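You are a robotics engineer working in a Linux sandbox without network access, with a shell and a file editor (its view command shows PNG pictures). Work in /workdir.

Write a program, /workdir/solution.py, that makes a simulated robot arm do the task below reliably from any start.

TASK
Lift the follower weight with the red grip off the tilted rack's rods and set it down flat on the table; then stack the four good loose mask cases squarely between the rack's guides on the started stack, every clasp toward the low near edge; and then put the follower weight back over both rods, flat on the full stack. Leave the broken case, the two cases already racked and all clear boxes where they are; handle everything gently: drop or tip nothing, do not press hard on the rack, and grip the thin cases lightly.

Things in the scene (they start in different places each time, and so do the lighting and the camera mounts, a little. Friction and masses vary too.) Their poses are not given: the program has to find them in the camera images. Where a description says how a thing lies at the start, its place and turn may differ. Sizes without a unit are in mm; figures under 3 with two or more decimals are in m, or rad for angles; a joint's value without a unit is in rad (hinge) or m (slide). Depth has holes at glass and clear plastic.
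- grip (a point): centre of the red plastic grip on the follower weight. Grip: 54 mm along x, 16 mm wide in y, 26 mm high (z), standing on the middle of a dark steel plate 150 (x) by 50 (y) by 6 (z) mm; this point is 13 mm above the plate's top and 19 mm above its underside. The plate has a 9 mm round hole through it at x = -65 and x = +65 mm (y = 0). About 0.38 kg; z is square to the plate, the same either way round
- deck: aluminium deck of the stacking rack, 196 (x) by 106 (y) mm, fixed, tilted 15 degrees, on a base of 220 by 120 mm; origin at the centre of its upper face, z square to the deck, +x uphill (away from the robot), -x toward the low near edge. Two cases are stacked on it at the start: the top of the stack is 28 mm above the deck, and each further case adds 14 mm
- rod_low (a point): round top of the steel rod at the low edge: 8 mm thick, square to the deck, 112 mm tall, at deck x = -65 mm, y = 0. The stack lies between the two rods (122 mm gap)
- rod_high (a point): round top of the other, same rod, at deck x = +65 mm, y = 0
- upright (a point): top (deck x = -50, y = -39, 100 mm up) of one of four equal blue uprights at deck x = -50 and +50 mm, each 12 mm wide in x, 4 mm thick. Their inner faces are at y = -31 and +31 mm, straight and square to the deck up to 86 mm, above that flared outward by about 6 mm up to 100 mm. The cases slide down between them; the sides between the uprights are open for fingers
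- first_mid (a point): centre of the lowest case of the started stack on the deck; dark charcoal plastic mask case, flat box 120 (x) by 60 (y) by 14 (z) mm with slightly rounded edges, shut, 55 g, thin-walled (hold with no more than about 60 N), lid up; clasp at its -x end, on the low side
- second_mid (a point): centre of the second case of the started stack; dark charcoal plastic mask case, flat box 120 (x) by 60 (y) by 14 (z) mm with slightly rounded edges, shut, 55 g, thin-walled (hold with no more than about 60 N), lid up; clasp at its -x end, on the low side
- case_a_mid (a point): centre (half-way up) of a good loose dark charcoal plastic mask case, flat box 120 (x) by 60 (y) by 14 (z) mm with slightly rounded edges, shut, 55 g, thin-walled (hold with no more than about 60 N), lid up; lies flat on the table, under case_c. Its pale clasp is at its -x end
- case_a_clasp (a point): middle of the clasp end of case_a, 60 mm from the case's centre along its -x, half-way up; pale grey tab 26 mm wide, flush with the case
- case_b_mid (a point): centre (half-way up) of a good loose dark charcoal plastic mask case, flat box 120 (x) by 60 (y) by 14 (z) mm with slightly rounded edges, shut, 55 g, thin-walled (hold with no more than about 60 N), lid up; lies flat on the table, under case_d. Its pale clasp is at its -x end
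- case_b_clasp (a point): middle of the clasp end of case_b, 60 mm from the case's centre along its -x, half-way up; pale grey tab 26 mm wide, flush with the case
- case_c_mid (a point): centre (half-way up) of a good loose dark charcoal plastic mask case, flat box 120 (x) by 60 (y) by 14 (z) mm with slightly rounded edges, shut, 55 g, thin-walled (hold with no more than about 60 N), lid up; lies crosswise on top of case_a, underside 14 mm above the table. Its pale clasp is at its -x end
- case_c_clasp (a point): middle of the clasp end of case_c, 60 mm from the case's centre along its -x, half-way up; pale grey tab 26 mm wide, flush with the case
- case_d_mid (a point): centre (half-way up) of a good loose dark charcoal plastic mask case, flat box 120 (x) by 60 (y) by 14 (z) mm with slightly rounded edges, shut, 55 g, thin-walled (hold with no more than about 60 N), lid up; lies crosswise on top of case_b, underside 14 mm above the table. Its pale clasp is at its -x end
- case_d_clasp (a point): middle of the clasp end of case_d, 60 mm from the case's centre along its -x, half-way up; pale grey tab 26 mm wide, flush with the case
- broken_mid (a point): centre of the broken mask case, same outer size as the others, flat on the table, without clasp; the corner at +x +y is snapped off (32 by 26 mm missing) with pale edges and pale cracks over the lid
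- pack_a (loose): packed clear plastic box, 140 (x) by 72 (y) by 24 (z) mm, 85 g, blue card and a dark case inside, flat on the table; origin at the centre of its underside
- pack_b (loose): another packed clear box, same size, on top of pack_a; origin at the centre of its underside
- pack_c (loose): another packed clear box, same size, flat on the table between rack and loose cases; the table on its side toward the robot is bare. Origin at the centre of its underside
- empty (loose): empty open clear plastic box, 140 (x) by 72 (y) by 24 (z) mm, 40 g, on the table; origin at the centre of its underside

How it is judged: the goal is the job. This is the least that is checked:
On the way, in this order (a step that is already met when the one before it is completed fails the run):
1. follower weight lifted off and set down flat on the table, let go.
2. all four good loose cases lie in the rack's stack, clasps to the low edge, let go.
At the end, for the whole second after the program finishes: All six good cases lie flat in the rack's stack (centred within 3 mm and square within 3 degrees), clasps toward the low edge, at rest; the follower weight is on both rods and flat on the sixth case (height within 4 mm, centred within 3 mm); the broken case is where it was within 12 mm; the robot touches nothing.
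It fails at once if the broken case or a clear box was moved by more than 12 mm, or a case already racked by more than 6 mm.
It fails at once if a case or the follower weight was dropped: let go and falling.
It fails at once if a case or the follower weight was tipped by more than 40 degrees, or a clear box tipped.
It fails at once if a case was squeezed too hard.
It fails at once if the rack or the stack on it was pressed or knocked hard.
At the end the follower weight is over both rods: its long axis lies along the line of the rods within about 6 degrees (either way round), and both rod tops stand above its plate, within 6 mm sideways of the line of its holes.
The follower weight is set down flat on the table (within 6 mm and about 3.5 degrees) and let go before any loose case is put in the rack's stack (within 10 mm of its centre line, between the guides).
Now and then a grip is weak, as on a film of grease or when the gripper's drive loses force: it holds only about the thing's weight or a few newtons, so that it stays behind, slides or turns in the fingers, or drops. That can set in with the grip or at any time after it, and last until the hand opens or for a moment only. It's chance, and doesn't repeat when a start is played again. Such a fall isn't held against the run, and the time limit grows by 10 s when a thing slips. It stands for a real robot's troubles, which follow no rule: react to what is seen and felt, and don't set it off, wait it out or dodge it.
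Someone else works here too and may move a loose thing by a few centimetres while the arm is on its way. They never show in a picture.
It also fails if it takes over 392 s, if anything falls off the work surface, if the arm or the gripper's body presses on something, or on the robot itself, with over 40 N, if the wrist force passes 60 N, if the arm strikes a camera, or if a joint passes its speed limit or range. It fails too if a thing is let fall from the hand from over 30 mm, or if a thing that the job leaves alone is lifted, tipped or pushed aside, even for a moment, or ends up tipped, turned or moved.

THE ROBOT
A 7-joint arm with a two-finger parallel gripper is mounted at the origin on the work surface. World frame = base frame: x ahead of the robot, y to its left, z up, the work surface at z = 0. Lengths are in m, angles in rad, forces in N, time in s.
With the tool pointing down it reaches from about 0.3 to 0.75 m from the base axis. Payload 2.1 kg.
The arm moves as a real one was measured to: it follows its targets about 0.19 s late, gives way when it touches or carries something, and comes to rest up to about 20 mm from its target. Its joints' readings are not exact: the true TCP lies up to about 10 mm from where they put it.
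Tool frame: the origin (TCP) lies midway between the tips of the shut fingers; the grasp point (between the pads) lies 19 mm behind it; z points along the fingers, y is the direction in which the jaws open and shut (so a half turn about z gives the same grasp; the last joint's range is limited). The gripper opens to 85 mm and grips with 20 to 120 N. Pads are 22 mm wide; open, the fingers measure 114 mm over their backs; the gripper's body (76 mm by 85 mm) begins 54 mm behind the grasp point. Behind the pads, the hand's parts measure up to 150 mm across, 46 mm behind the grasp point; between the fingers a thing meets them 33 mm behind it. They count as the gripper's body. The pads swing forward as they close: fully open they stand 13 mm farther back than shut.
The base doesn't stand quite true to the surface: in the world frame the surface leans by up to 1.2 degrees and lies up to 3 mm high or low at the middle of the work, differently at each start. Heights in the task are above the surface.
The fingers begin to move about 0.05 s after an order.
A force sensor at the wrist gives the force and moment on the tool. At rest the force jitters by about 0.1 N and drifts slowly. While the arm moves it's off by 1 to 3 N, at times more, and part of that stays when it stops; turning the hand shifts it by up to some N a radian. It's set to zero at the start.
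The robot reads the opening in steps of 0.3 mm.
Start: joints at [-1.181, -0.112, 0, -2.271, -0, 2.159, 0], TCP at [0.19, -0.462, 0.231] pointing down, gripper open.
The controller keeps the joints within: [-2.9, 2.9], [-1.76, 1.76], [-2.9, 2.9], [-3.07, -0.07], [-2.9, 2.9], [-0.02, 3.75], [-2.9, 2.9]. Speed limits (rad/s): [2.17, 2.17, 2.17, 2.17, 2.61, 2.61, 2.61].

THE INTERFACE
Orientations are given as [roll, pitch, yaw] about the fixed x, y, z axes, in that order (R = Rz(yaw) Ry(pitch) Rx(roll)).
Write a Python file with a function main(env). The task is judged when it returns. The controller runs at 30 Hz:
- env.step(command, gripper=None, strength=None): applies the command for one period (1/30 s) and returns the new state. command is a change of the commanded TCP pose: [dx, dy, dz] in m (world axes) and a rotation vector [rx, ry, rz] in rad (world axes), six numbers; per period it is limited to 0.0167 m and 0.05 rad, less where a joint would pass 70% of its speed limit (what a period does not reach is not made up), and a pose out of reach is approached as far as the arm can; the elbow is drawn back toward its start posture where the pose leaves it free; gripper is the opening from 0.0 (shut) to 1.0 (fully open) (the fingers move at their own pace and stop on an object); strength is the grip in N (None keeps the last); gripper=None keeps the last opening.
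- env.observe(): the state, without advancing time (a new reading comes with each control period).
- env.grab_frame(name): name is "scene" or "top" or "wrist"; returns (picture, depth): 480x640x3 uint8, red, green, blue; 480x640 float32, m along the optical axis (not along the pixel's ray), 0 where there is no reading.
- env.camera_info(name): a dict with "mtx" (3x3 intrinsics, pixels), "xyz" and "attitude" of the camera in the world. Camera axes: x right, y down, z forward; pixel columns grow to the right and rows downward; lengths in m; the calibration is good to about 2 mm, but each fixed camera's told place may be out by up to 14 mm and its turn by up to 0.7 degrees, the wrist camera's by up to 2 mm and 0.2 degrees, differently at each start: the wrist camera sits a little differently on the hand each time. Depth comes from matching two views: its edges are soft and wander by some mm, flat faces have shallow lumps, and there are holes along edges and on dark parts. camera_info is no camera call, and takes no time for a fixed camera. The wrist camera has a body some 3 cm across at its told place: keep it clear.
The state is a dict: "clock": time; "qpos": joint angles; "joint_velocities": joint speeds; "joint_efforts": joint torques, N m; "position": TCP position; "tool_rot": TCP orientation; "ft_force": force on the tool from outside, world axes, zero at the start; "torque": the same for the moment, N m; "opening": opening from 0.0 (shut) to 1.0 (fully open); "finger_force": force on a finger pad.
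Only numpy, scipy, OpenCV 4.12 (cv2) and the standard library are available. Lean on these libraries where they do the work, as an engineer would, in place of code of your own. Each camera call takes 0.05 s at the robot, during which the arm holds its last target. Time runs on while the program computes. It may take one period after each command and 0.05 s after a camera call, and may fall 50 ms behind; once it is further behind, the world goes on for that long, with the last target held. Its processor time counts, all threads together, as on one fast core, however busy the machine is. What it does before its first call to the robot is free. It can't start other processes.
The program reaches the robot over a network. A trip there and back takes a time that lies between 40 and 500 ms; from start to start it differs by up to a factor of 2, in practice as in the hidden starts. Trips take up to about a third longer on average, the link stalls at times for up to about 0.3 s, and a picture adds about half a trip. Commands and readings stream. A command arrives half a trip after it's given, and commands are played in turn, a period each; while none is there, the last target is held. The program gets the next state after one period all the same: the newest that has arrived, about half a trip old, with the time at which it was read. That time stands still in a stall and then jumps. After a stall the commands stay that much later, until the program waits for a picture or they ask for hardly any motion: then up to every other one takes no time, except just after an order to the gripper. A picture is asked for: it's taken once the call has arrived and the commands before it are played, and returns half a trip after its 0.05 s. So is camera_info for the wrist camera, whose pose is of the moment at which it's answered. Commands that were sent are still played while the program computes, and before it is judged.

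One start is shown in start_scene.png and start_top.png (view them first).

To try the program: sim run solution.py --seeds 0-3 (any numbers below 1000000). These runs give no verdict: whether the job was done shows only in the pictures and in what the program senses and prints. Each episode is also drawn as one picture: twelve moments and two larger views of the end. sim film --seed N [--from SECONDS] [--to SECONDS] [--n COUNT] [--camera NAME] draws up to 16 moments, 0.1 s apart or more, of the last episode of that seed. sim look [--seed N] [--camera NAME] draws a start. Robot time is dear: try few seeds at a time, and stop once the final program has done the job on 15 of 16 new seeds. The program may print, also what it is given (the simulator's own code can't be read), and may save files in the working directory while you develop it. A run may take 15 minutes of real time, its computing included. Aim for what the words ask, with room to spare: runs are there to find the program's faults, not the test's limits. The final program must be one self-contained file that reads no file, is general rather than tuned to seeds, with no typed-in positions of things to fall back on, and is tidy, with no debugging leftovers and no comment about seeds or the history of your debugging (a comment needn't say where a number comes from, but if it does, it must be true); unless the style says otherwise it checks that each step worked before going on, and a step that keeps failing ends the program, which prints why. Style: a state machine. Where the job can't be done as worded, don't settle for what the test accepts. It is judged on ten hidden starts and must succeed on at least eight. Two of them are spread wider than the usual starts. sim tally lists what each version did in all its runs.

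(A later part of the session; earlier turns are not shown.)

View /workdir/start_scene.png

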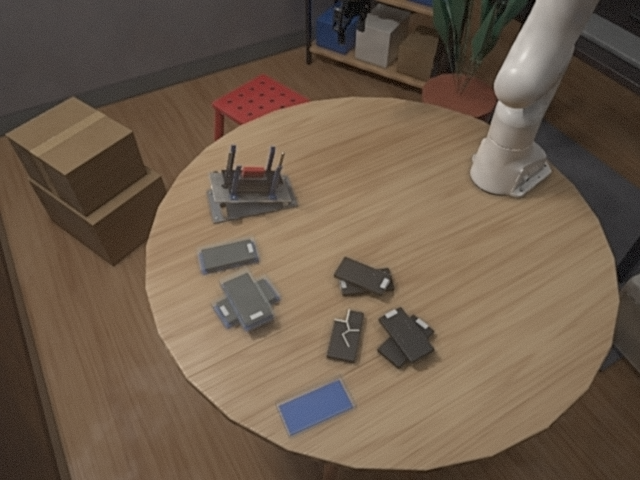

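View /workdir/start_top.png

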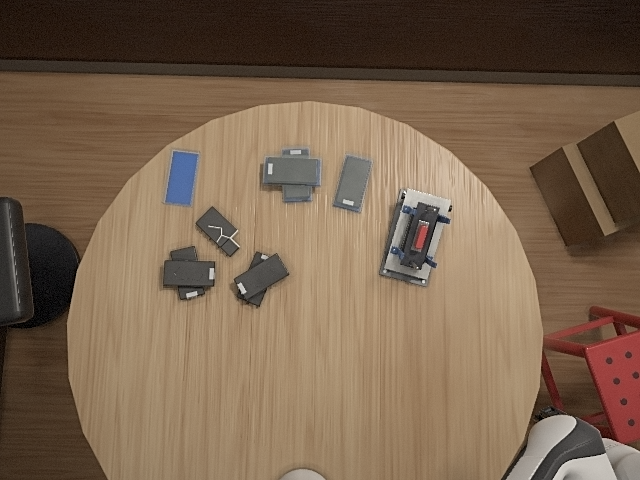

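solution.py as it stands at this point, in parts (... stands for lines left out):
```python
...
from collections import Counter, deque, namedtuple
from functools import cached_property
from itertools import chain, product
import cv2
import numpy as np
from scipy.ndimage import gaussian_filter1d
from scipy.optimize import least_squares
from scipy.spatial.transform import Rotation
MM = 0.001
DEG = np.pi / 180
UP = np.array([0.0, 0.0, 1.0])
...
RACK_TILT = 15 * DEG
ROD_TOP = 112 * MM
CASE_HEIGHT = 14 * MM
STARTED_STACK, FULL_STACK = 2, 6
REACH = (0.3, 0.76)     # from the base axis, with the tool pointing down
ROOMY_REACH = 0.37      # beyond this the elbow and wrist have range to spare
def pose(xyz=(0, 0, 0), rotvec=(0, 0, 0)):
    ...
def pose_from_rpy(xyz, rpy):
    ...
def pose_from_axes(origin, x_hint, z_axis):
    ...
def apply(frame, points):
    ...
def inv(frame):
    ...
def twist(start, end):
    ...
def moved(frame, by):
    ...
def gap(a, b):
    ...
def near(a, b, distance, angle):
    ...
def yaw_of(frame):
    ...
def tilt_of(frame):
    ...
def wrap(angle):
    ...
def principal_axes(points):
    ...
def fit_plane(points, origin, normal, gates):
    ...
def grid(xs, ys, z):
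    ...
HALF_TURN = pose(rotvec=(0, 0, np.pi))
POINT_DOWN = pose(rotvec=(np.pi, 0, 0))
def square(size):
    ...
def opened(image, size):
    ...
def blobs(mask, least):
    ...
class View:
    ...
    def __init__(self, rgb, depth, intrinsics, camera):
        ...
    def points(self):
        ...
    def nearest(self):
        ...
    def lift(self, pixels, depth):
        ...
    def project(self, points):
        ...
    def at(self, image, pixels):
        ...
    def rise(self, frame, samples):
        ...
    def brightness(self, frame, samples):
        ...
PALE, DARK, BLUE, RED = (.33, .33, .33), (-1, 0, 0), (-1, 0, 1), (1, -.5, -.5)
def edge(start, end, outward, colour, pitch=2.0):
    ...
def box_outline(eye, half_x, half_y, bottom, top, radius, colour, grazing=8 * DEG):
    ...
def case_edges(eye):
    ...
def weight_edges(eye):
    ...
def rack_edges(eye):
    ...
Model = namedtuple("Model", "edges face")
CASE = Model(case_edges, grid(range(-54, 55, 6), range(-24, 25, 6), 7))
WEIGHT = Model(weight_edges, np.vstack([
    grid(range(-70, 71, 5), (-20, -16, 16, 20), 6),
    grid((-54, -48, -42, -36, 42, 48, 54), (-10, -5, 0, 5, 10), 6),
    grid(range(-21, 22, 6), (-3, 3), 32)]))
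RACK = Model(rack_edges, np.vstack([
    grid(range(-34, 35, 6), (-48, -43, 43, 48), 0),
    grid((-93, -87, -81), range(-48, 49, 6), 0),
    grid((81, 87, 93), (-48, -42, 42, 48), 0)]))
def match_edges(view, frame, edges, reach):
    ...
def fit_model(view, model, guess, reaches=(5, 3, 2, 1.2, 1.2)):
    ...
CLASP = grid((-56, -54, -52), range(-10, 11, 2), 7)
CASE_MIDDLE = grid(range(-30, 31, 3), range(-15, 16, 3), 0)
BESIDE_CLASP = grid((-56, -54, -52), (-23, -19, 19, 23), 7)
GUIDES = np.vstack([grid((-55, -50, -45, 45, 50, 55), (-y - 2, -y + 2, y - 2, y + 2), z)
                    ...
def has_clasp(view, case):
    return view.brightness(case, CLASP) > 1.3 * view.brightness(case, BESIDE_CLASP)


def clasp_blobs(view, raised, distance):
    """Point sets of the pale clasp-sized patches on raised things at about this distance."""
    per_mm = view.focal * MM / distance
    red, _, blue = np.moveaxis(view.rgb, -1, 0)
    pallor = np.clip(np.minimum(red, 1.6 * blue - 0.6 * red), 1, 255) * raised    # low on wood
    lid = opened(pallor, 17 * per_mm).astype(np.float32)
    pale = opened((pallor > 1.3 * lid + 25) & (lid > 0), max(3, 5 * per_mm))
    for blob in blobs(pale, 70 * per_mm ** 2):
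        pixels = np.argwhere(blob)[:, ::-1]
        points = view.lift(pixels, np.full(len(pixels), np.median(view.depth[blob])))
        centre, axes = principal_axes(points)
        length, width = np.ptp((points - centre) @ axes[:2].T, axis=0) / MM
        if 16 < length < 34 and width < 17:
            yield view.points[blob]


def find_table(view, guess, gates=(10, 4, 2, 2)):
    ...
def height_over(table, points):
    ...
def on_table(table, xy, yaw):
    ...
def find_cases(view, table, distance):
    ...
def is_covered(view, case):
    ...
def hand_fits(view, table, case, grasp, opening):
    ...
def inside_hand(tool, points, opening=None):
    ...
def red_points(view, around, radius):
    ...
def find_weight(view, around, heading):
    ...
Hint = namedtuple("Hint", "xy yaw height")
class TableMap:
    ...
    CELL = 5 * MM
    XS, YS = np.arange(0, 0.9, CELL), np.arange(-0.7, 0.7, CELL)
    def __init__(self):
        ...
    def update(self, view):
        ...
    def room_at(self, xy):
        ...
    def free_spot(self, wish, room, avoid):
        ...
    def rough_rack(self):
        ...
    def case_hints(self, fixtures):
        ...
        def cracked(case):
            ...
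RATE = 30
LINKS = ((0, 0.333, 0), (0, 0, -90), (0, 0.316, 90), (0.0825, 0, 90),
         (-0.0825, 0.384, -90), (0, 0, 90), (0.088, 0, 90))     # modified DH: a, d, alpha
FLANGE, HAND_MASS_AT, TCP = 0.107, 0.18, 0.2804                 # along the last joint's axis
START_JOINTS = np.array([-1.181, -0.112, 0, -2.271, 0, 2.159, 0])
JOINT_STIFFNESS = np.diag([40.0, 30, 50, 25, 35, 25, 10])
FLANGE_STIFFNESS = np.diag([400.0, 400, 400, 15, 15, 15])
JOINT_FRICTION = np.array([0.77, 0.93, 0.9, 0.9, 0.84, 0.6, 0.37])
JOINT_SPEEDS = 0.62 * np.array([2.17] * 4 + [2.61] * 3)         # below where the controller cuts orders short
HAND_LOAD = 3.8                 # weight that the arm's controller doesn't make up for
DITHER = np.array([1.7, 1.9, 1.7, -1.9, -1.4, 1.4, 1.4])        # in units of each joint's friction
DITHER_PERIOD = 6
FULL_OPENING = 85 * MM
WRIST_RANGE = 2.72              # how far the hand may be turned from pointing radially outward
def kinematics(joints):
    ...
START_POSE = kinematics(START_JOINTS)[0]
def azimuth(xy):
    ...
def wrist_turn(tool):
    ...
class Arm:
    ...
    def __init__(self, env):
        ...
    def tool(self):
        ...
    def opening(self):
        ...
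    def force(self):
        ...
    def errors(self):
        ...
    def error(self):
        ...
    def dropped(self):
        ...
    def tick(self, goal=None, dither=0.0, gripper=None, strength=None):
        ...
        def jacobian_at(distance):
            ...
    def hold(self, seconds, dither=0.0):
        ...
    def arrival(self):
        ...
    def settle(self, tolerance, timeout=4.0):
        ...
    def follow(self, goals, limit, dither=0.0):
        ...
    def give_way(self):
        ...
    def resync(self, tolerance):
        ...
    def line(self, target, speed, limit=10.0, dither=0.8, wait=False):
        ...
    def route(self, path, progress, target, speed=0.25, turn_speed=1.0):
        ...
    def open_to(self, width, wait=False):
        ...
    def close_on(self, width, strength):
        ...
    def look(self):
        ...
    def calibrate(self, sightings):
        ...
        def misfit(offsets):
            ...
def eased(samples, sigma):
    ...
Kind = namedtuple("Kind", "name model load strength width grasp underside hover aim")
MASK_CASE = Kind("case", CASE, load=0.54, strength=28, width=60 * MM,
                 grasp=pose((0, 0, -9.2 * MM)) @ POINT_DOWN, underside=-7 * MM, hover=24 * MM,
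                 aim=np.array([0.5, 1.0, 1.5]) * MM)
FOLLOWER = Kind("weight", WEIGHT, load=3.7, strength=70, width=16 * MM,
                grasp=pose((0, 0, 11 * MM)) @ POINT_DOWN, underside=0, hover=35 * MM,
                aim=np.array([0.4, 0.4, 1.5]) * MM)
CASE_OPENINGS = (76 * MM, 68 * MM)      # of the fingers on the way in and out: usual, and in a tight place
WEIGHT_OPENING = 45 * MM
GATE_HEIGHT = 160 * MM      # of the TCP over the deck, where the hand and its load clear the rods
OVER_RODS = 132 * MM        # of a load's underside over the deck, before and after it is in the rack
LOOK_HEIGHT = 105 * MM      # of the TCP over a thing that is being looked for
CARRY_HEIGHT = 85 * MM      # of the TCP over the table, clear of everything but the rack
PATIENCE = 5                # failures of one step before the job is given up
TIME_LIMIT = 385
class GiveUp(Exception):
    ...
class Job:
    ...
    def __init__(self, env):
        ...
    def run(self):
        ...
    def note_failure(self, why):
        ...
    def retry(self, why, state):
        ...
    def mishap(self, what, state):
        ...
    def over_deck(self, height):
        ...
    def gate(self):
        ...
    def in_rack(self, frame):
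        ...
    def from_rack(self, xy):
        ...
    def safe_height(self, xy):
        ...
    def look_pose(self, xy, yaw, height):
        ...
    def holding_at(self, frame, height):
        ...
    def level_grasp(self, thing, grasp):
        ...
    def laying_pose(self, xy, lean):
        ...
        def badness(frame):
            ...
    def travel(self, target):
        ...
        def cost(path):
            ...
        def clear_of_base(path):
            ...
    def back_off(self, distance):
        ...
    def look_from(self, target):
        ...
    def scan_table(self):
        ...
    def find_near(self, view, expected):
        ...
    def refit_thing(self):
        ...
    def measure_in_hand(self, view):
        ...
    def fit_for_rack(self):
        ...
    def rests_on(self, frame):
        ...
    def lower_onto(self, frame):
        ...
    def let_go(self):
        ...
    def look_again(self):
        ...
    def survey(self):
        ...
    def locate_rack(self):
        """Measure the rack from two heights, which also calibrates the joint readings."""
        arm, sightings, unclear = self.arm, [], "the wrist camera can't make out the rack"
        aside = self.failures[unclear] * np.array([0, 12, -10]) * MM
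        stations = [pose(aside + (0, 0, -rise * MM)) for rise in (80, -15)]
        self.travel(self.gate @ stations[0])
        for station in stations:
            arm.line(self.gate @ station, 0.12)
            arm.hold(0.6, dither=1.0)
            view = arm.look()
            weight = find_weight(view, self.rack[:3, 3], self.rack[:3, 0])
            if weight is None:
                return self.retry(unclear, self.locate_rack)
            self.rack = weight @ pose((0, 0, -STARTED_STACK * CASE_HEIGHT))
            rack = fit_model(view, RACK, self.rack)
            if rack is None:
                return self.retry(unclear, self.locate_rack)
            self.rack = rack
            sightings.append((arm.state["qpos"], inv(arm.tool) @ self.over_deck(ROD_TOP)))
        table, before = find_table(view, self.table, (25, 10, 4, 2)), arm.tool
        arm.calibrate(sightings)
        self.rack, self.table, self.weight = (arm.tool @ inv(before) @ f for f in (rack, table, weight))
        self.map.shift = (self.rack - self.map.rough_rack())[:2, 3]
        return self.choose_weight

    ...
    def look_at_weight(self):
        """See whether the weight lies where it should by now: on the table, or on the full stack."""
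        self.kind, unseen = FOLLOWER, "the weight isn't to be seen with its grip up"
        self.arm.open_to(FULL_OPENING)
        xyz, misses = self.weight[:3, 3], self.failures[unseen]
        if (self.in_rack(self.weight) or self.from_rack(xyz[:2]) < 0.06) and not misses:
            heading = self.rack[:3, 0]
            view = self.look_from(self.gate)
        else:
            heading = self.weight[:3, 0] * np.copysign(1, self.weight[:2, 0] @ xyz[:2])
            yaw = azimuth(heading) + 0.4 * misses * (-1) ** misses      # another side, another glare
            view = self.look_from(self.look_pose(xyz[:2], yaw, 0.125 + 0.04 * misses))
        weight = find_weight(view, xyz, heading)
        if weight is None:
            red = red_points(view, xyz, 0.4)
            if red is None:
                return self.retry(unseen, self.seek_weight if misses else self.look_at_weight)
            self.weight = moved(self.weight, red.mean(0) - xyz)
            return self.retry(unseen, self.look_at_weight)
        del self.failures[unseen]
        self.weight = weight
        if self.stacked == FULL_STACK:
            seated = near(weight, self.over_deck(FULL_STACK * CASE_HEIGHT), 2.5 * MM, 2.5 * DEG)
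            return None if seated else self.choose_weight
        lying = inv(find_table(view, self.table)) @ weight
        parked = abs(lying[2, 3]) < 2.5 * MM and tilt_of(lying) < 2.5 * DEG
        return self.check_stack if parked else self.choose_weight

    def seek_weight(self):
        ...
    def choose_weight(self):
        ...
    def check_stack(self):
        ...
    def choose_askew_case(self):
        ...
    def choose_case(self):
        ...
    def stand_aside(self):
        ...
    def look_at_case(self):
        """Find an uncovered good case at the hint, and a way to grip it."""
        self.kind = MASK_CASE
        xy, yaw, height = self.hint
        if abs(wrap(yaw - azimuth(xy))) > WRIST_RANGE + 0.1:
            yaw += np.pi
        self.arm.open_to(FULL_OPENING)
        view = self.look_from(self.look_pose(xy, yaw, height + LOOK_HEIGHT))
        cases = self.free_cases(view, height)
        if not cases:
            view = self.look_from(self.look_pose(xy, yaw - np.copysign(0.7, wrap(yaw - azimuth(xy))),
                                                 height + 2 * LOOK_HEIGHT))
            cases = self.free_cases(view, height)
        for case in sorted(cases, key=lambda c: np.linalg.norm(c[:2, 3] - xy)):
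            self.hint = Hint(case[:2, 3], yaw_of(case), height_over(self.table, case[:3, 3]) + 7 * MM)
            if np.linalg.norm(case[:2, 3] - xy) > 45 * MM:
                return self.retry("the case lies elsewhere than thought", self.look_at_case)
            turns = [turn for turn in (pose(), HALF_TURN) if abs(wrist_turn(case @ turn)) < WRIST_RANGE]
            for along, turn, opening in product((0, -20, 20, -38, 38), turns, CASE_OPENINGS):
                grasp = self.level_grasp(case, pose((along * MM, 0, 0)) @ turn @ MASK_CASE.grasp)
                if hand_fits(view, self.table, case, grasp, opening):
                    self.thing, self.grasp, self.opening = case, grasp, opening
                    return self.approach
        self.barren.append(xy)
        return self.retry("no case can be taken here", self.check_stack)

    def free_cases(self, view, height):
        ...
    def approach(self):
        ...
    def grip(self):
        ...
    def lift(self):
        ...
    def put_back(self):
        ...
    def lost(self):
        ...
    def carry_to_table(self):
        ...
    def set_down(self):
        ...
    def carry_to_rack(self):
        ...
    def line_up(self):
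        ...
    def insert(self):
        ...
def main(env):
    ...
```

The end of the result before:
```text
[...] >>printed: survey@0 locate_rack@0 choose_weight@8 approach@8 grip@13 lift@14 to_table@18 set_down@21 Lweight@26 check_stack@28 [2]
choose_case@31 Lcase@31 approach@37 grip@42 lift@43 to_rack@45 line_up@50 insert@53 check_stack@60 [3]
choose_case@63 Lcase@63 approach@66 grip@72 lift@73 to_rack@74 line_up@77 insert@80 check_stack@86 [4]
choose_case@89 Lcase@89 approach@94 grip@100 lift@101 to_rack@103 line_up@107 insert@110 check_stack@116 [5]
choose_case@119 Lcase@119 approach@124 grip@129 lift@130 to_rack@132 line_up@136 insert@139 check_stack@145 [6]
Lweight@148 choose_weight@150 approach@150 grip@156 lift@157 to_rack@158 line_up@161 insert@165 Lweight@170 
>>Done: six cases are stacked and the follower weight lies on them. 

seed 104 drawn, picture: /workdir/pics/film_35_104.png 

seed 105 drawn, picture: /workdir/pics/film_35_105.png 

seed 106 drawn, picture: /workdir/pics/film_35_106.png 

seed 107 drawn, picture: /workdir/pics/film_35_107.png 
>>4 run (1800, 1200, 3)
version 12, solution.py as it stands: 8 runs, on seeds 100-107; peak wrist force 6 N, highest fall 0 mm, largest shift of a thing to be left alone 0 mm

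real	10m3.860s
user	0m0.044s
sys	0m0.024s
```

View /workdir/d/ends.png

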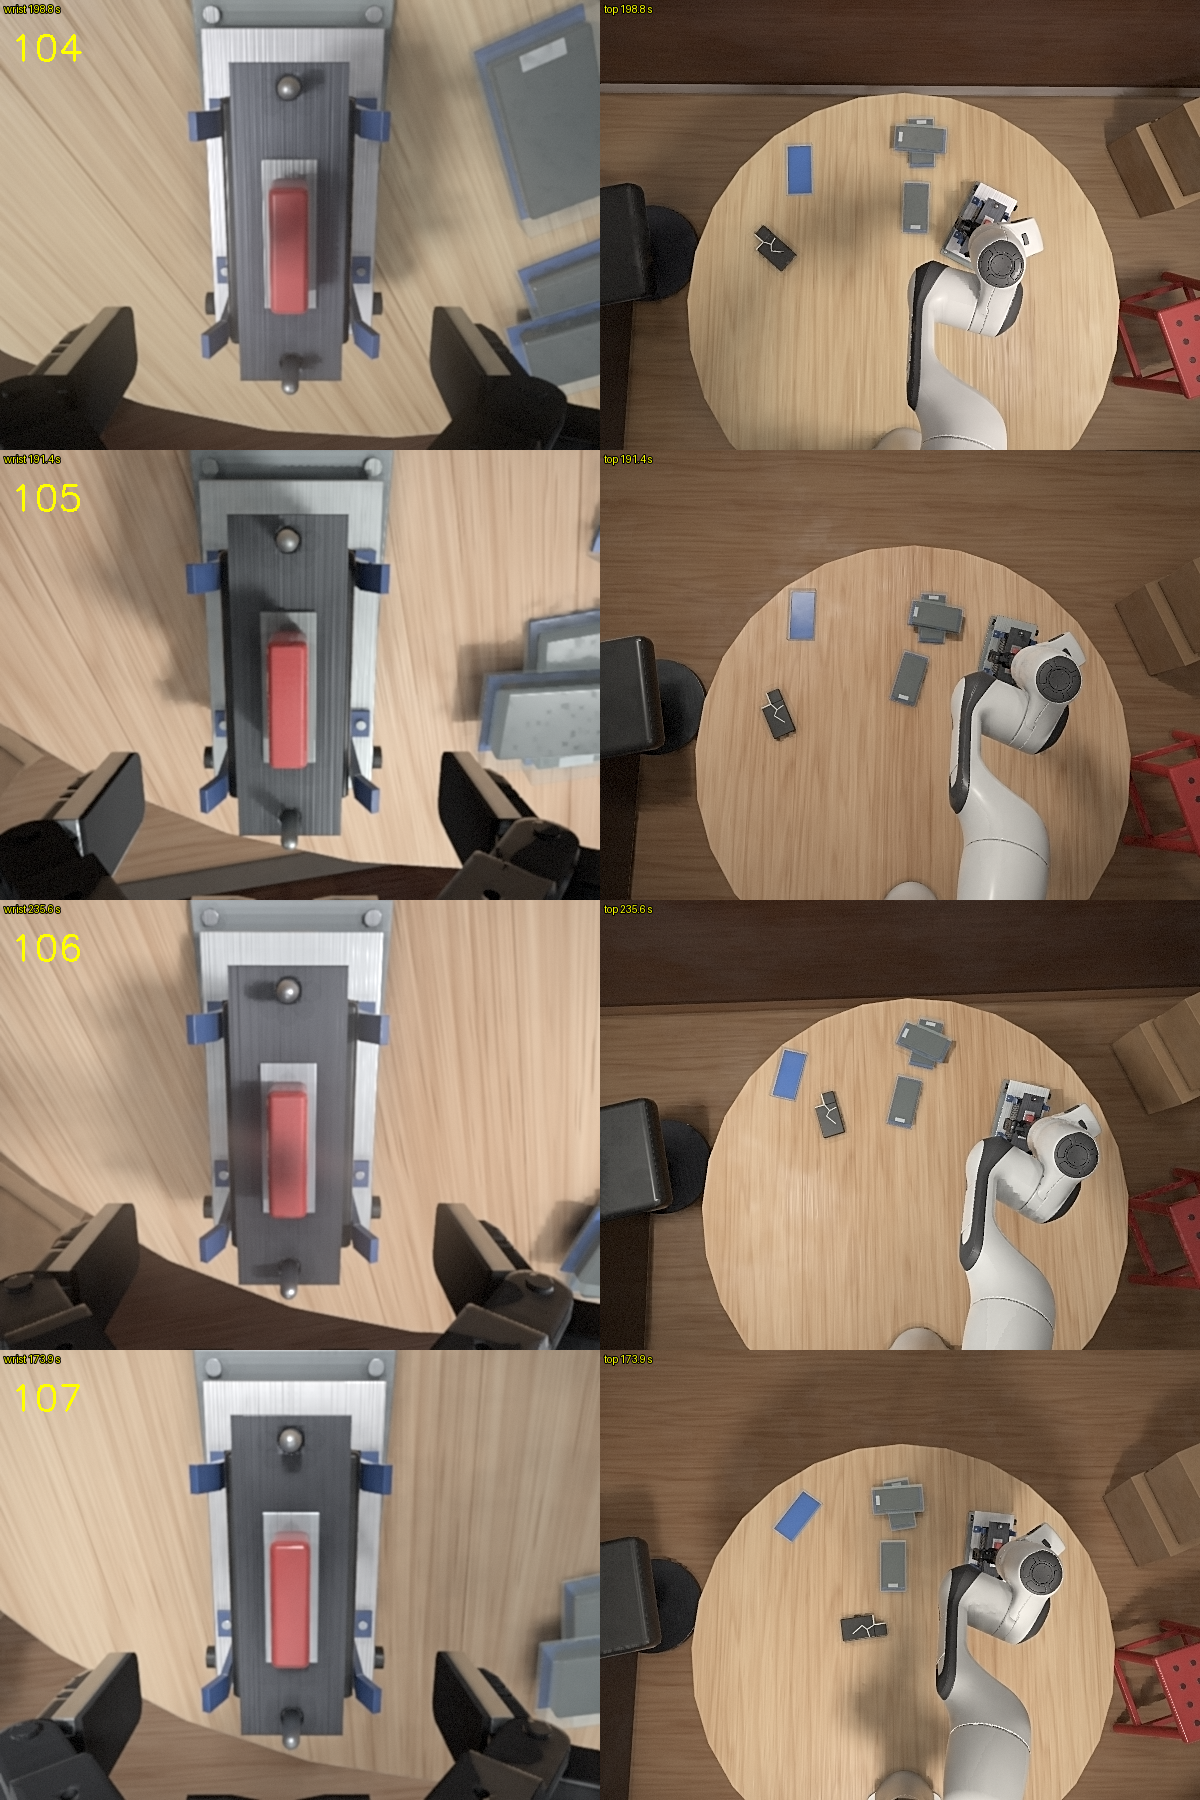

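```bash
cd /workdir && sim film --seed 106 --from 98 --to 135 --n 16 --camera wrist; sim film --seed 106 --from 101.5 --to 127 --n 2 --camera top; sim look --seed 106 --camera top
```

```text
picture: /workdir/pics/part_4_106.png
picture: /workdir/pics/part_5_106.png
picture: /workdir/pics/look_1.png
```

View /workdir/pics/part_4_106.png

View /workdir/pics/part_5_106.png

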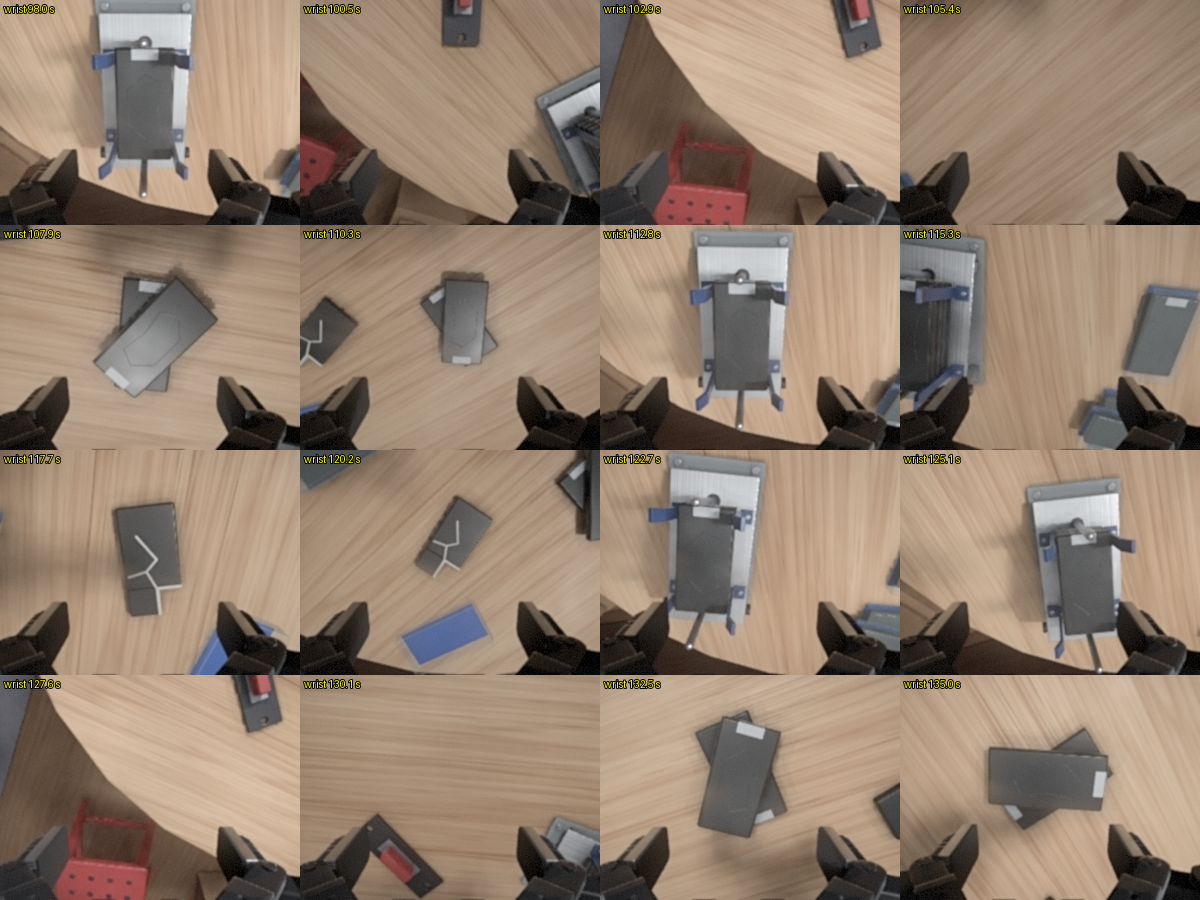

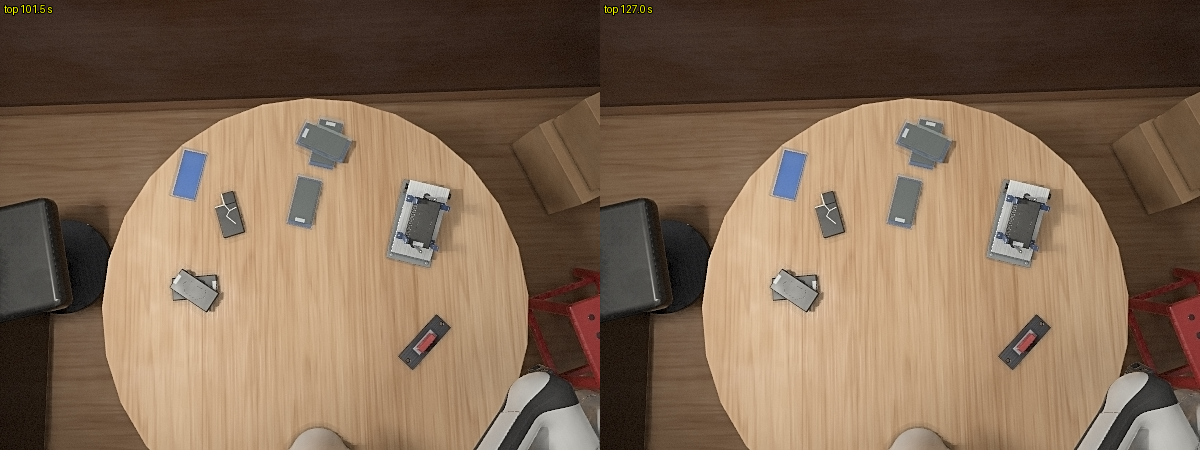

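```bash
cd /workdir && cat rec.py | head -60; cat > g_tail.py <<'EOF'

import pickle
def main(env):
    j=Job(env); j.survey(); j.locate_rack(); j.kind=MASK_CASE
    top=j.map.view; out=[]
    clasps,lumps=j.map.case_hints([(j.rack,0.125,0.068)])
    print(clasps); print(lumps)
    h=max(lumps,key=lambda h:h.xy[1]-h.xy[0])
    az=azimuth(h.xy)
    for turn,hh in [(-2.4,1),(-1.6,1),(-0.8,1),(0,1),(0,2),(0.8,2),(0.8,1),(1.6,1),(2.4,1)]:
        v=j.look_from(j.look_pose(h.xy,az+turn,h.height+hh*LOOK_HEIGHT))
        c=j.free_cases(v,h.height); print(turn,hh,len(c))
        out.append((v.rgb.astype(np.uint8),v.depth,j.arm.intrinsics,v.camera,j.table,h.height))
    pickle.dump((out,(top.rgb.astype(np.uint8),top.depth,np.array([[top.focal,0,top.centre[0]],[0,top.focal,top.centre[1]],[0,0,1]]),top.camera),j.rack,j.map.shift),open('d/glare.pkl','wb'))
EOF
cat solution.py g_tail.py > devG.py; sim run devG.py --seeds 106
```

```text

_main = main
def main(env):
    import time, pickle, traceback, sys
    log, frames, cur = [], [], {}
    class E:
        def step(s, c, g=None, f=None):
            j = cur.get('j')
            if 'inject' in globals(): g = inject(j, g)
            st = env.step(c, g, f)
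            log.append((st, j.arm.goal if j else None, j.arm.offsets if j else None, j.arm.trim if j else None)); return st
        def observe(s): return env.observe()
        def camera_info(s, n): return env.camera_info(n)
        def grab_frame(s, n): return env.grab_frame(n)
    vi = View.__init__
    def vinit(s, *a):
        vi(s, *a); j = cur.get('j'); f = sys._getframe(2)
        frames.append(dict(a=a, t=env.observe()['clock'], who=f.f_code.co_name + '<' + f.f_back.f_code.co_name, held=j.arm.held_width, tool=j.arm.tool, goal=j.arm.goal,
                           kind=j.kind and j.kind.name, **{k: getattr(j, k) for k in ('rack', 'table', 'thing', 'in_hand', 'stacked', 'grasp')}))
    View.__init__ = vinit
    ji = Job.__init__
    def jinit(s, e): ji(s, e); cur['j'] = s; print('lag', s.arm.lag)
    Job.__init__ = jinit
    if 'hook' in globals(): hook(cur)
    t0 = time.time()
    try: _main(E())
    except Exception: traceback.print_exc(file=sys.stdout)
    finally:
        n = '/workdir/d/run%d.pkl' % (int(time.time() * 1000) % 10**7)
        for f in frames: f['a']=(f['a'][0],np.clip(f['a'][1]/5e-5,0,65535).astype(np.uint16))+f['a'][2:]
        pickle.dump((log, len(frames)), open(n, 'wb'))
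        for k in range(0,len(frames),30): pickle.dump(frames[k:k+30], open(n+'.%d'%k, 'wb'))
        print(n, 'wall', round(time.time() - t0), 'offsets', np.round(cur['j'].arm.offsets * 1e3, 1))
seed 106: ran (31.91 s, 0.12 s of it while the program computed)
  peaks (forces smoothed over 0.04 s; joint_speed as a share of its limit): {'wrist_N': 1.3, 'joint_speed': 0.51}
  printed:
    [Hint(xy=array([0.52500733, 0.14294404]), yaw=np.float64(1.1344640137963142), height=0.028), Hint(xy=array([0.46912143, 0.21190923]), yaw=np.float64(-1.134464013796314), height=0.014), Hint(xy=array([0.5164507 , 0.14219535]), yaw=np.float64(-0.5235987755982994), height=0.014), Hint(xy=array([0.43922397, 0.31393467]), yaw=np.float64(-1.134464013796314), height=0.014), Hint(xy=array([0.50605835, 0.13379477]), yaw=np.float64(2.443460952792061), height=0.014)]
    [Hint(xy=array([0.43452902, 0.3090475 ]), yaw=np.float64(-1.981818103191988), height=np.float64(0.02644012705638272)), Hint(xy=array([0.55647864, 0.16905585]), yaw=np.float64(-2.5437525305362825), height=np.float64(0.014847360522573329))]
    -2.4 1 1
    -1.6 1 1
    -0.8 1 1
    0 1 1
    0 2 1
    0.8 2 0
    0.8 1 0
    1.6 1 0
    2.4 1 1
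seed 106 drawn, picture: /workdir/pics/film_36_106.png
1 run
```

```bash
cd /workdir && cat > t10.py <<'EOF'
import pickle,numpy as np,cv2,solution as S
from solution import *
out,top,rack,shift=pickle.load(open('d/glare.pkl','rb'))
ims=[];ref=None
for rgb,d,K,cam,table,h in out:
    v=View(rgb,d,K,cam); cs=[c for c in find_cases(v,table,cam[2,3]-h) if not is_covered(v,c)]
    if ref is None: ref=cs[0]
    c=fit_model(v,CASE,ref)
    raised = v.valid & (height_over(table, v.points) > 7 * MM)
    cc=ref if c is None else c
    print(len(cs),'fit',c is not None,'clasp',v.brightness(cc,CLASP),v.brightness(cc,BESIDE_CLASP),'blobs',len(list(clasp_blobs(v,raised,cam[2,3]-h))))
    ims.append(cv2.resize(rgb[...,::-1],(480,360)))
cv2.imwrite('d/b.png',np.vstack([np.hstack(ims[i:i+3]) for i in (0,3,6)]))
v=View(*top); r=ref.copy(); r[:2,3]-=shift; print(v.brightness(r,CLASP),v.brightness(r,BESIDE_CLASP))
EOF
python3 t10.py; cat t8.py | head -40; ls old d | head -80
```

View /workdir/d/b.png

```text
1 fit True clasp 194.0 101.0 blobs 5
1 fit True clasp 195.0 100.0 blobs 5
1 fit True clasp 196.0 108.5 blobs 5
1 fit True clasp 191.0 117.0 blobs 6
1 fit True clasp 180.0 118.0 blobs 6
0 fit True clasp 173.0 137.0 blobs 2
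0 fit True clasp 186.0 131.5 blobs 4
0 fit True clasp 201.0 160.5 blobs 4
1 fit True clasp 203.0 144.5 blobs 4
223.0 153.0
exec(open('solution.py').read());exec(open('dbg.py').read())
for n in sorted(glob.glob('d/run*.pkl')+glob.glob('old/run3[67]*.pkl')):
  log,fr=load(n);q=np.array([l[0]['qpos'] for l in log]);print(n,q.min(0),q.max(0))
  m=TableMap();W=None
  for k,f in enumerate(fr):
    v=View(*f['a'])
    if 'survey' in f['who']: m.update(v);m.shift=(fr[4]['rack']-m.rough_rack())[:2,3]
    if 'look_at_weight' in f['who']: W=find_weight(v,f['tool'][:3,3],np.array([1,0,0]))
    if 'choose_case' in f['who']:
        m.update(v);c,l=m.case_hints([(f['rack'], 0.125, 0.068), (W, 0.085, 0.035)]);print('  %.0f'%f['t'],f['stacked'],[(*np.round(h.xy*1e3).astype(int).tolist(),round(h.yaw/DEG),round(h.height*1e3)) for h in c],len(l))
    if 'look_at_case' in f['who']:
        tb=find_table(v,f['table']);print('      wrist',[(*np.round(c[:3,3]*1e3).astype(int).tolist(),round(yaw_of(c)/DEG)) for c in find_cases(v,tb,v.camera[2,3]-.02) if not is_covered(v,c)])
    if 'refit' in f['who'] and '4544857' in n and f['t']>50 and f['t']<56:
        j=Job.__new__(Job);j.rack,j.table,j.thing,j.failures=f['rack'],f['table'],f['thing'],Counter();j.choose_askew_case();print(show(j.grasp),j.opening,inside_hand(j.thing@j.grasp,apply(j.rack,GUIDES),j.opening).sum(),inside_hand(j.thing@f['grasp'],apply(j.rack,GUIDES),.076).sum())
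d:
a.png
b.png
c.png
e.png
ends.png
glare.pkl
p220741714.pkl
p220741727.pkl
p220741729.pkl
p220743015.pkl
p220757646.pkl
p220757696.pkl
q221063489.pkl
q221075993.pkl
r.pkl
run5435810.pkl
run5435810.pkl.0
run5435810.pkl.30
run5435810.pkl.60
run5449472.pkl
run5449472.pkl.0
run5449472.pkl.30
run5486081.pkl
run5486081.pkl.0
run5486081.pkl.30
run5486081.pkl.60
run5543858.pkl
run5543858.pkl.0
run5543858.pkl.30
run5543858.pkl.60

old:
run3659771.pkl
run3659771.pkl.0
run3659771.pkl.30
run3698196.pkl
run3698196.pkl.0
run3698196.pkl.30
run3698807.pkl
run3698807.pkl.0
run3698807.pkl.30
run3759495.pkl
run3759495.pkl.0
run3759495.pkl.30
run3981933.pkl
run3981933.pkl.0
run3982865.pkl
run3982865.pkl.0
run4167818.pkl
run4167818.pkl.0
run4233294.pkl
run4233294.pkl.0
run4233294.pkl.30
run4544857.pkl
run4544857.pkl.0
run4763418.pkl
run4763418.pkl.0
run4763418.pkl.30
run4763418.pkl.60
run4791268.pkl
run4791268.pkl.0
run4791268.pkl.30
run4791268.pkl.60
run4867442.pkl
run4867442.pkl.0
run4867442.pkl.30
run4867442.pkl.60
run4867442.pkl.90
sal2855522.pkl
sal2915391.pkl
sol_before_final.py
```

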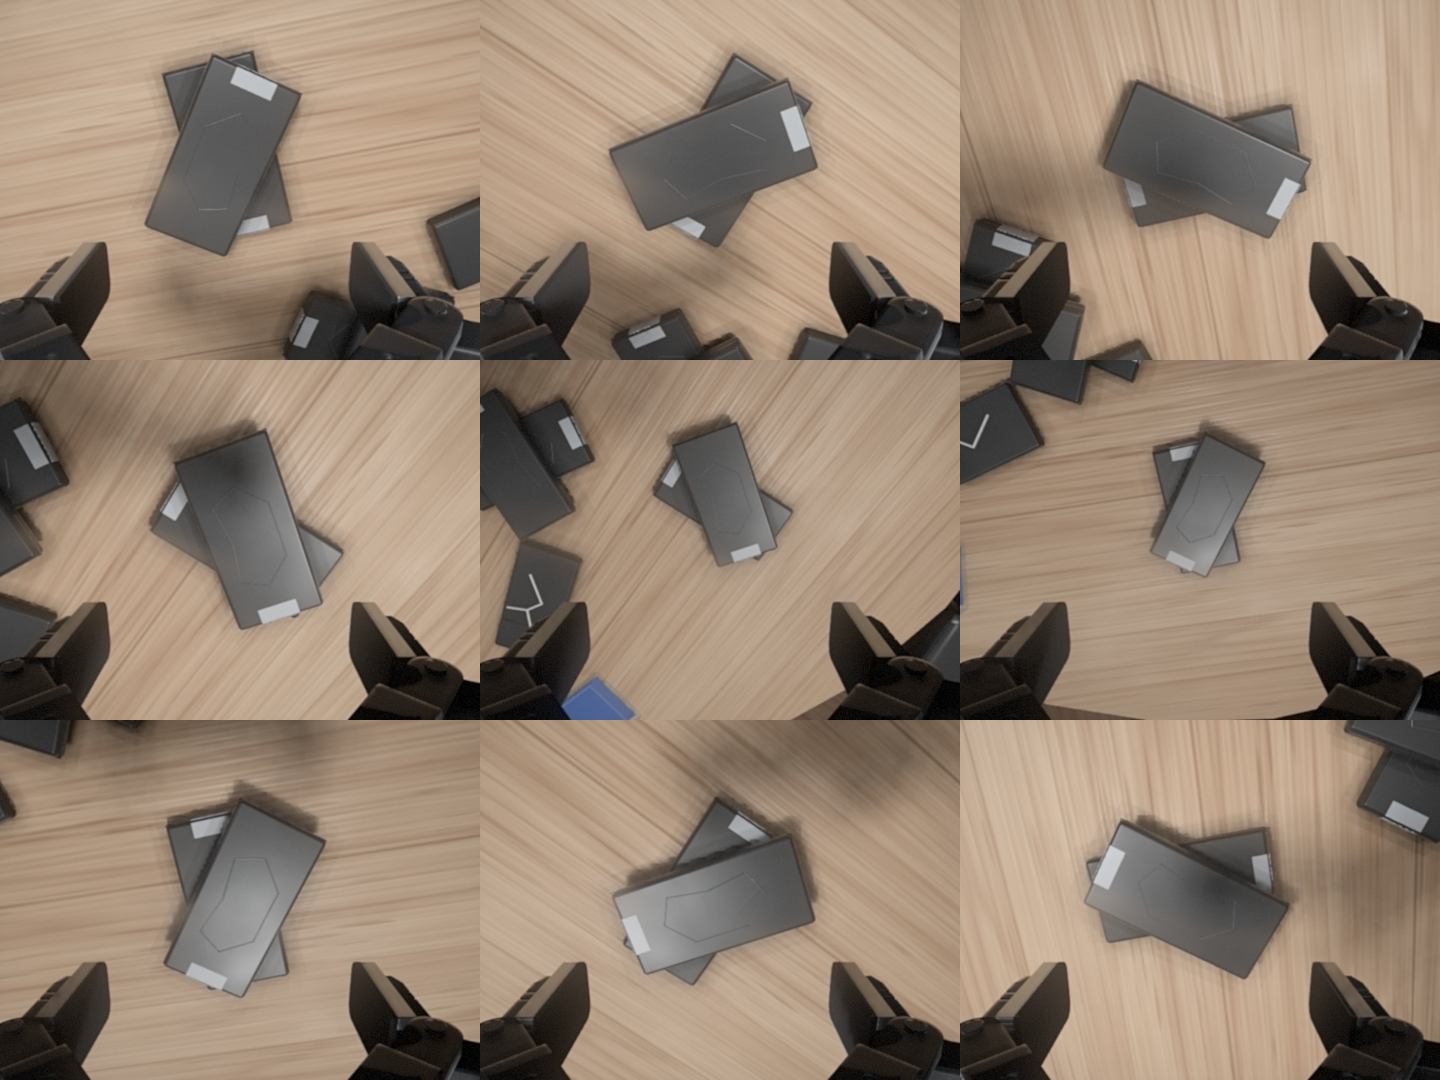

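```bash
cd /workdir && cp solution.py old/v12.py && cat > e.py <<'EOF'
exec(open('ed.py').read())
rep('view.brightness(case, CLASP) > 1.3 * view.brightness(case, BESIDE_CLASP)','view.brightness(case, CLASP) > view.brightness(case, BESIDE_CLASP) + 18')
rep('''    pale = opened((pallor > 1.3 * lid + 25) & (lid > 0), max(3, 5 * per_mm))
''','''    contrast = np.interp(lid, (0, 70, 135), (25, 46, 20))       # glare on a lid leaves little of it
    pale = opened((pallor > lid + contrast) & (lid > 0), max(3, 5 * per_mm))
''')
between('''        view = self.look_from(self.look_pose(xy, yaw, height + LOOK_HEIGHT))''','''        for case in sorted(cases, key=lambda c: np''','''        none_here = "no case can be taken here"
        swing = -np.copysign(1.6 + 0.5 * self.failures[none_here], wrap(yaw - azimuth(xy)))
        for turn, rise in ((0, LOOK_HEIGHT), (swing, 2 * LOOK_HEIGHT)):     # the second: wider, other glare
            view = self.look_from(self.look_pose(xy, yaw + turn, height + rise))
            cases = self.free_cases(view, height)
            if cases:
                break
''')
rep('return self.retry("no case can be taken here", self.check_stack)','return self.retry(none_here, self.check_stack)')
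save()
EOF
python3 e.py; python3 t10.py
cat > t11.py <<'EOF'
import importlib.util,glob,pickle,numpy as np
def imp(p,n):
    s=importlib.util.spec_from_file_location(n,p);m=importlib.util.module_from_spec(s);s.loader.exec_module(m);return m
A,B=imp('old/v12.py','a'),imp('solution.py','b')
exec(open('solution.py').read());exec(open('dbg.py').read())
def hs(c): return [(*np.round(h.xy*1e2).astype(int).tolist(),round(h.yaw/DEG),round(h.height*1e3)) for h in c]
out,top,rack,shift=pickle.load(open('d/glare.pkl','rb'))
for M in A,B:
    m=M.TableMap();m.update(M.View(*top));m.shift=shift;print(hs(m.case_hints([(rack,.125,.068)])[0]))
nw=nt=0
for n in sorted(glob.glob('d/run*.pkl')+glob.glob('old/run*.pkl')):
  try: log,fr=load(n)
  except Exception as e: print(n,'skip');continue
  ms=[A.TableMap(),B.TableMap()];W=None
  for k,f in enumerate(fr):
    v=View(*f['a'])
    if 'survey' in f['who']:
        for m in ms: m.update(v);m.shift=(fr[4]['rack']-m.rough_rack())[:2,3]
    if 'look_at_weight' in f['who']:
        w=find_weight(v,f['tool'][:3,3],np.array([1,0,0]));W=W if w is None else w
    if 'choose_case' in f['who'] and W is not None:
        r=[]
        for m in ms: m.update(v);r.append(hs(m.case_hints([(f['rack'], 0.125, 0.068), (W, 0.085, 0.035)])[0]))
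        nt+=1
        if len(r[0])!=len(r[1]) or (r[0] and np.abs(np.array(r[0][0])-r[1][0]).max()>10): print(n,'top %.0f'%f['t'],f['stacked'],'\n   ',r[0],'\n   ',r[1])
    if 'look_at_case' in f['who']:
        tb=find_table(v,f['table']);nw+=1
        r=[sorted((*np.round(c[:3,3]*1e3).astype(int).tolist(),round(yaw_of(c)/DEG)) for c in M.find_cases(v,tb,v.camera[2,3]-.02) if not is_covered(v,c)) for M in (A,B)]
        if len(r[0])!=len(r[1]) or (r[0] and np.abs(np.array(r[0])-r[1]).max()>1): print(n,'wrist %.0f'%f['t'],r)
print(nw,nt)
EOF
python3 t11.py
```

```text
1 fit True clasp 194.0 101.0 blobs 5
1 fit True clasp 195.0 100.0 blobs 5
1 fit True clasp 196.0 108.5 blobs 5
1 fit True clasp 191.0 117.0 blobs 6
1 fit True clasp 180.0 118.0 blobs 6
1 fit True clasp 173.0 137.0 blobs 5
1 fit True clasp 186.0 131.5 blobs 5
1 fit True clasp 201.0 160.5 blobs 5
1 fit True clasp 203.0 144.5 blobs 4
223.0 153.0
[(53, 14, 65, 28), (47, 21, -65, 14), (52, 14, -30, 14), (44, 31, -65, 14), (51, 14, 135, 14)]
[(53, 14, 65, 28), (43, 31, -125, 28), (42, 28, -90, 28), (47, 21, -65, 14), (52, 14, -30, 14), (44, 31, -70, 14), (51, 14, 135, 14)]
68 52
```

```bash
cd /workdir && mkdir -p looks && time for s in $(seq 500 539); do f=$(sim look --seed $s --camera top | sed 's/.*: //'); cp $f looks/$s.png; done; cat > t12.py <<'EOF'
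import glob,cv2,numpy as np
from solution import opened,blobs
cr=[]
for f in sorted(glob.glob('looks/*.png')):
    im=cv2.imread(f); b,g,r=np.moveaxis(im.astype(np.float32),-1,0)
    red=r-g-1.5*(g-b); m=opened((red>np.maximum(22,.18*r))&(r>1.3*np.maximum(g,b)),3)>0
    m[:,int(im.shape[1]*.86):]=0; m[int(im.shape[0]*.65):]=0
    bl=blobs(m,1)[0]; y,x=np.argwhere(bl).mean(0).astype(int)
    print(f[6:9],im.shape[:2],bl.sum(),np.median(im[bl],0)[::-1],end=' | ')
    cr.append(cv2.resize(im[y-40:y+40,x-40:x+40],None,fx=2,fy=2))
cv2.imwrite('d/b.png',np.vstack([np.hstack(cr[i:i+8]) for i in range(0,40,8)]))
EOF
python3 t12.py
```

View /workdir/d/b.png

```text
500 (480, 640) 205 [144.  80.  74.] | 501 (480, 640) 230 [149.5  76.   71. ] | 502 (480, 640) 242 [130.5  65.   62. ] | 503 (480, 640) 221 [140.  91.  88.] | 504 (480, 640) 254 [135.5  70.5  68. ] | 505 (480, 640) 276 [144.5  73.   69. ] | 506 (480, 640) 210 [184.  126.5 124. ] | 507 (480, 640) 270 [137.5  72.5  69. ] | 508 (480, 640) 238 [160.5  82.   78. ] | 509 (480, 640) 239 [146.  75.  72.] | 510 (480, 640) 231 [167.  89.  83.] | 511 (480, 640) 266 [153.  91.  88.] | 512 (480, 640) 208 [168. 101.  98.] | 513 (480, 640) 236 [162.  91.  86.] | 514 (480, 640) 258 [163.  84.  77.] | 515 (480, 640) 269 [135.  75.  72.] | 516 (480, 640) 225 [140.  75.  71.] | 517 (480, 640) 239 [168.  88.  84.] | 518 (480, 640) 253 [151.  77.  74.] | 519 (480, 640) 243 [169.  89.  83.] | 520 (480, 640) 230 [134.5  73.   69. ] | 521 (480, 640) 225 [175. 101.  95.] | 522 (480, 640) 240 [152.  84.  79.] | 523 (480, 640) 227 [171.  98.  90.] | 524 (480, 640) 231 [158.  83.  80.] | 525 (480, 640) 214 [130.  70.  67.] | 526 (480, 640) 260 [153.  83.  76.] | 527 (480, 640) 221 [153.  82.  79.] | 528 (480, 640) 228 [164.  93.  88.] | 529 (480, 640) 242 [148.  80.  77.] | 530 (480, 640) 244 [174.  99.  94.] | 531 (480, 640) 242 [147.  74.  70.] | 532 (480, 640) 247 [151.  85.  79.] | 533 (480, 640) 214 [145.  81.  75.] | 534 (480, 640) 280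 [146.  74.  71.] | 535 (480, 640) 234 [171.5  99.   94. ] | 536 (480, 640) 275 [150.  78.  75.] | 537 (480, 640) 226 [176. 107. 102.] | 538 (480, 640) 214 [159.5  89.   83. ] | 539 (480, 640) 263 [169.  91.  89.] | 

real	3m9.635s
user	0m2.565s
sys	0m1.126s
```

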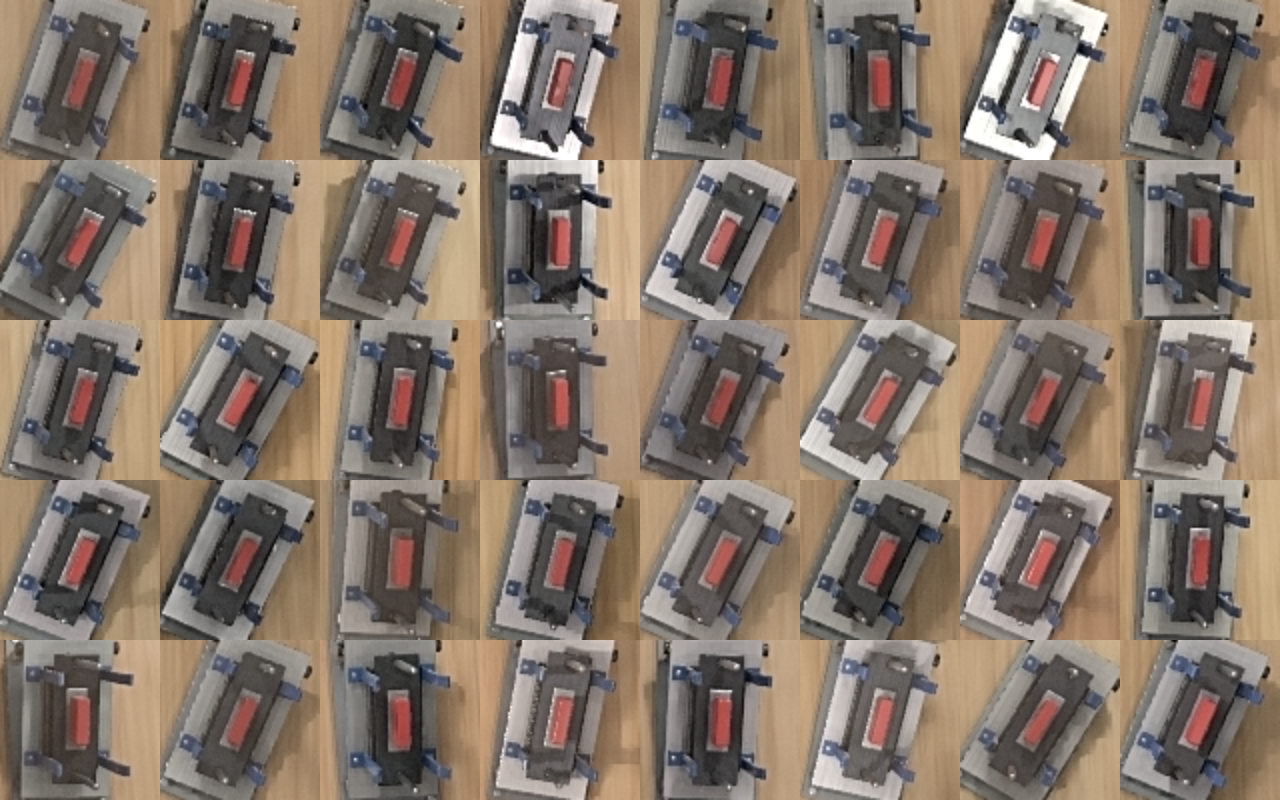

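```bash
cd /workdir && cat > g_tail.py <<'EOF'

def main(env):
    j=Job(env); j.survey(); j.failures["the wrist camera can't make out the rack"]=3
    print(j.locate_rack().__name__, np.round(j.weight[:3,3]*1e3,1), np.round(j.arm.offsets*1e3,1))
    j.weight=on_table(j.table,np.array([0.33,0.2]),0.3); s=j.look_at_weight
    for _ in range(8):
        print(round(j.arm.state['clock']),s.__name__); s=s()
        if s.__name__=='choose_weight': break
    print(s.__name__, np.round(j.weight[:3,3]*1e3,1))
EOF
cat solution.py g_tail.py > devG.py; sim run devG.py --seeds 506; awk 'length>110' solution.py; python3 - <<'EOF'
import ast,re,collections
src=open('/workdir/solution.py').read();t=ast.parse(src)
names=set()
for n in ast.walk(t):
    if isinstance(n,(ast.FunctionDef,ast.ClassDef)): names.add(n.name)
    if isinstance(n,ast.Name) and isinstance(n.ctx,ast.Store): names.add(n.id)
    if isinstance(n,ast.Attribute) and isinstance(n.ctx,ast.Store): names.add(n.attr)
    if isinstance(n,ast.alias): names.add(n.name)
print([n for n in names if len(re.findall(r'\b'+re.escape(n)+r'\b',src))<2])
EOF
grep -n -i -E "seed|debug|todo|pickle|open\(" solution.py
```

```text
seed 506: ran (22.72 s)
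  peaks (forces smoothed over 0.04 s; joint_speed as a share of its limit): {'wrist_N': 1.96, 'joint_speed': 0.3}
  printed:
    choose_weight [ 581.2 -293.8   85.3] [-0.  -1.2  2.7 -2.7 15.8 -6.7 -2.2]
    7 look_at_weight
              the weight isn't to be seen with its grip up
    11 look_at_weight
              the weight isn't to be seen with its grip up
    13 seek_weight
    17 look_at_weight
    choose_weight [ 580.5 -295.5   85.4]
seed 506 drawn, picture: /workdir/pics/film_37_506.png
1 run
['main', 'numpy']
```

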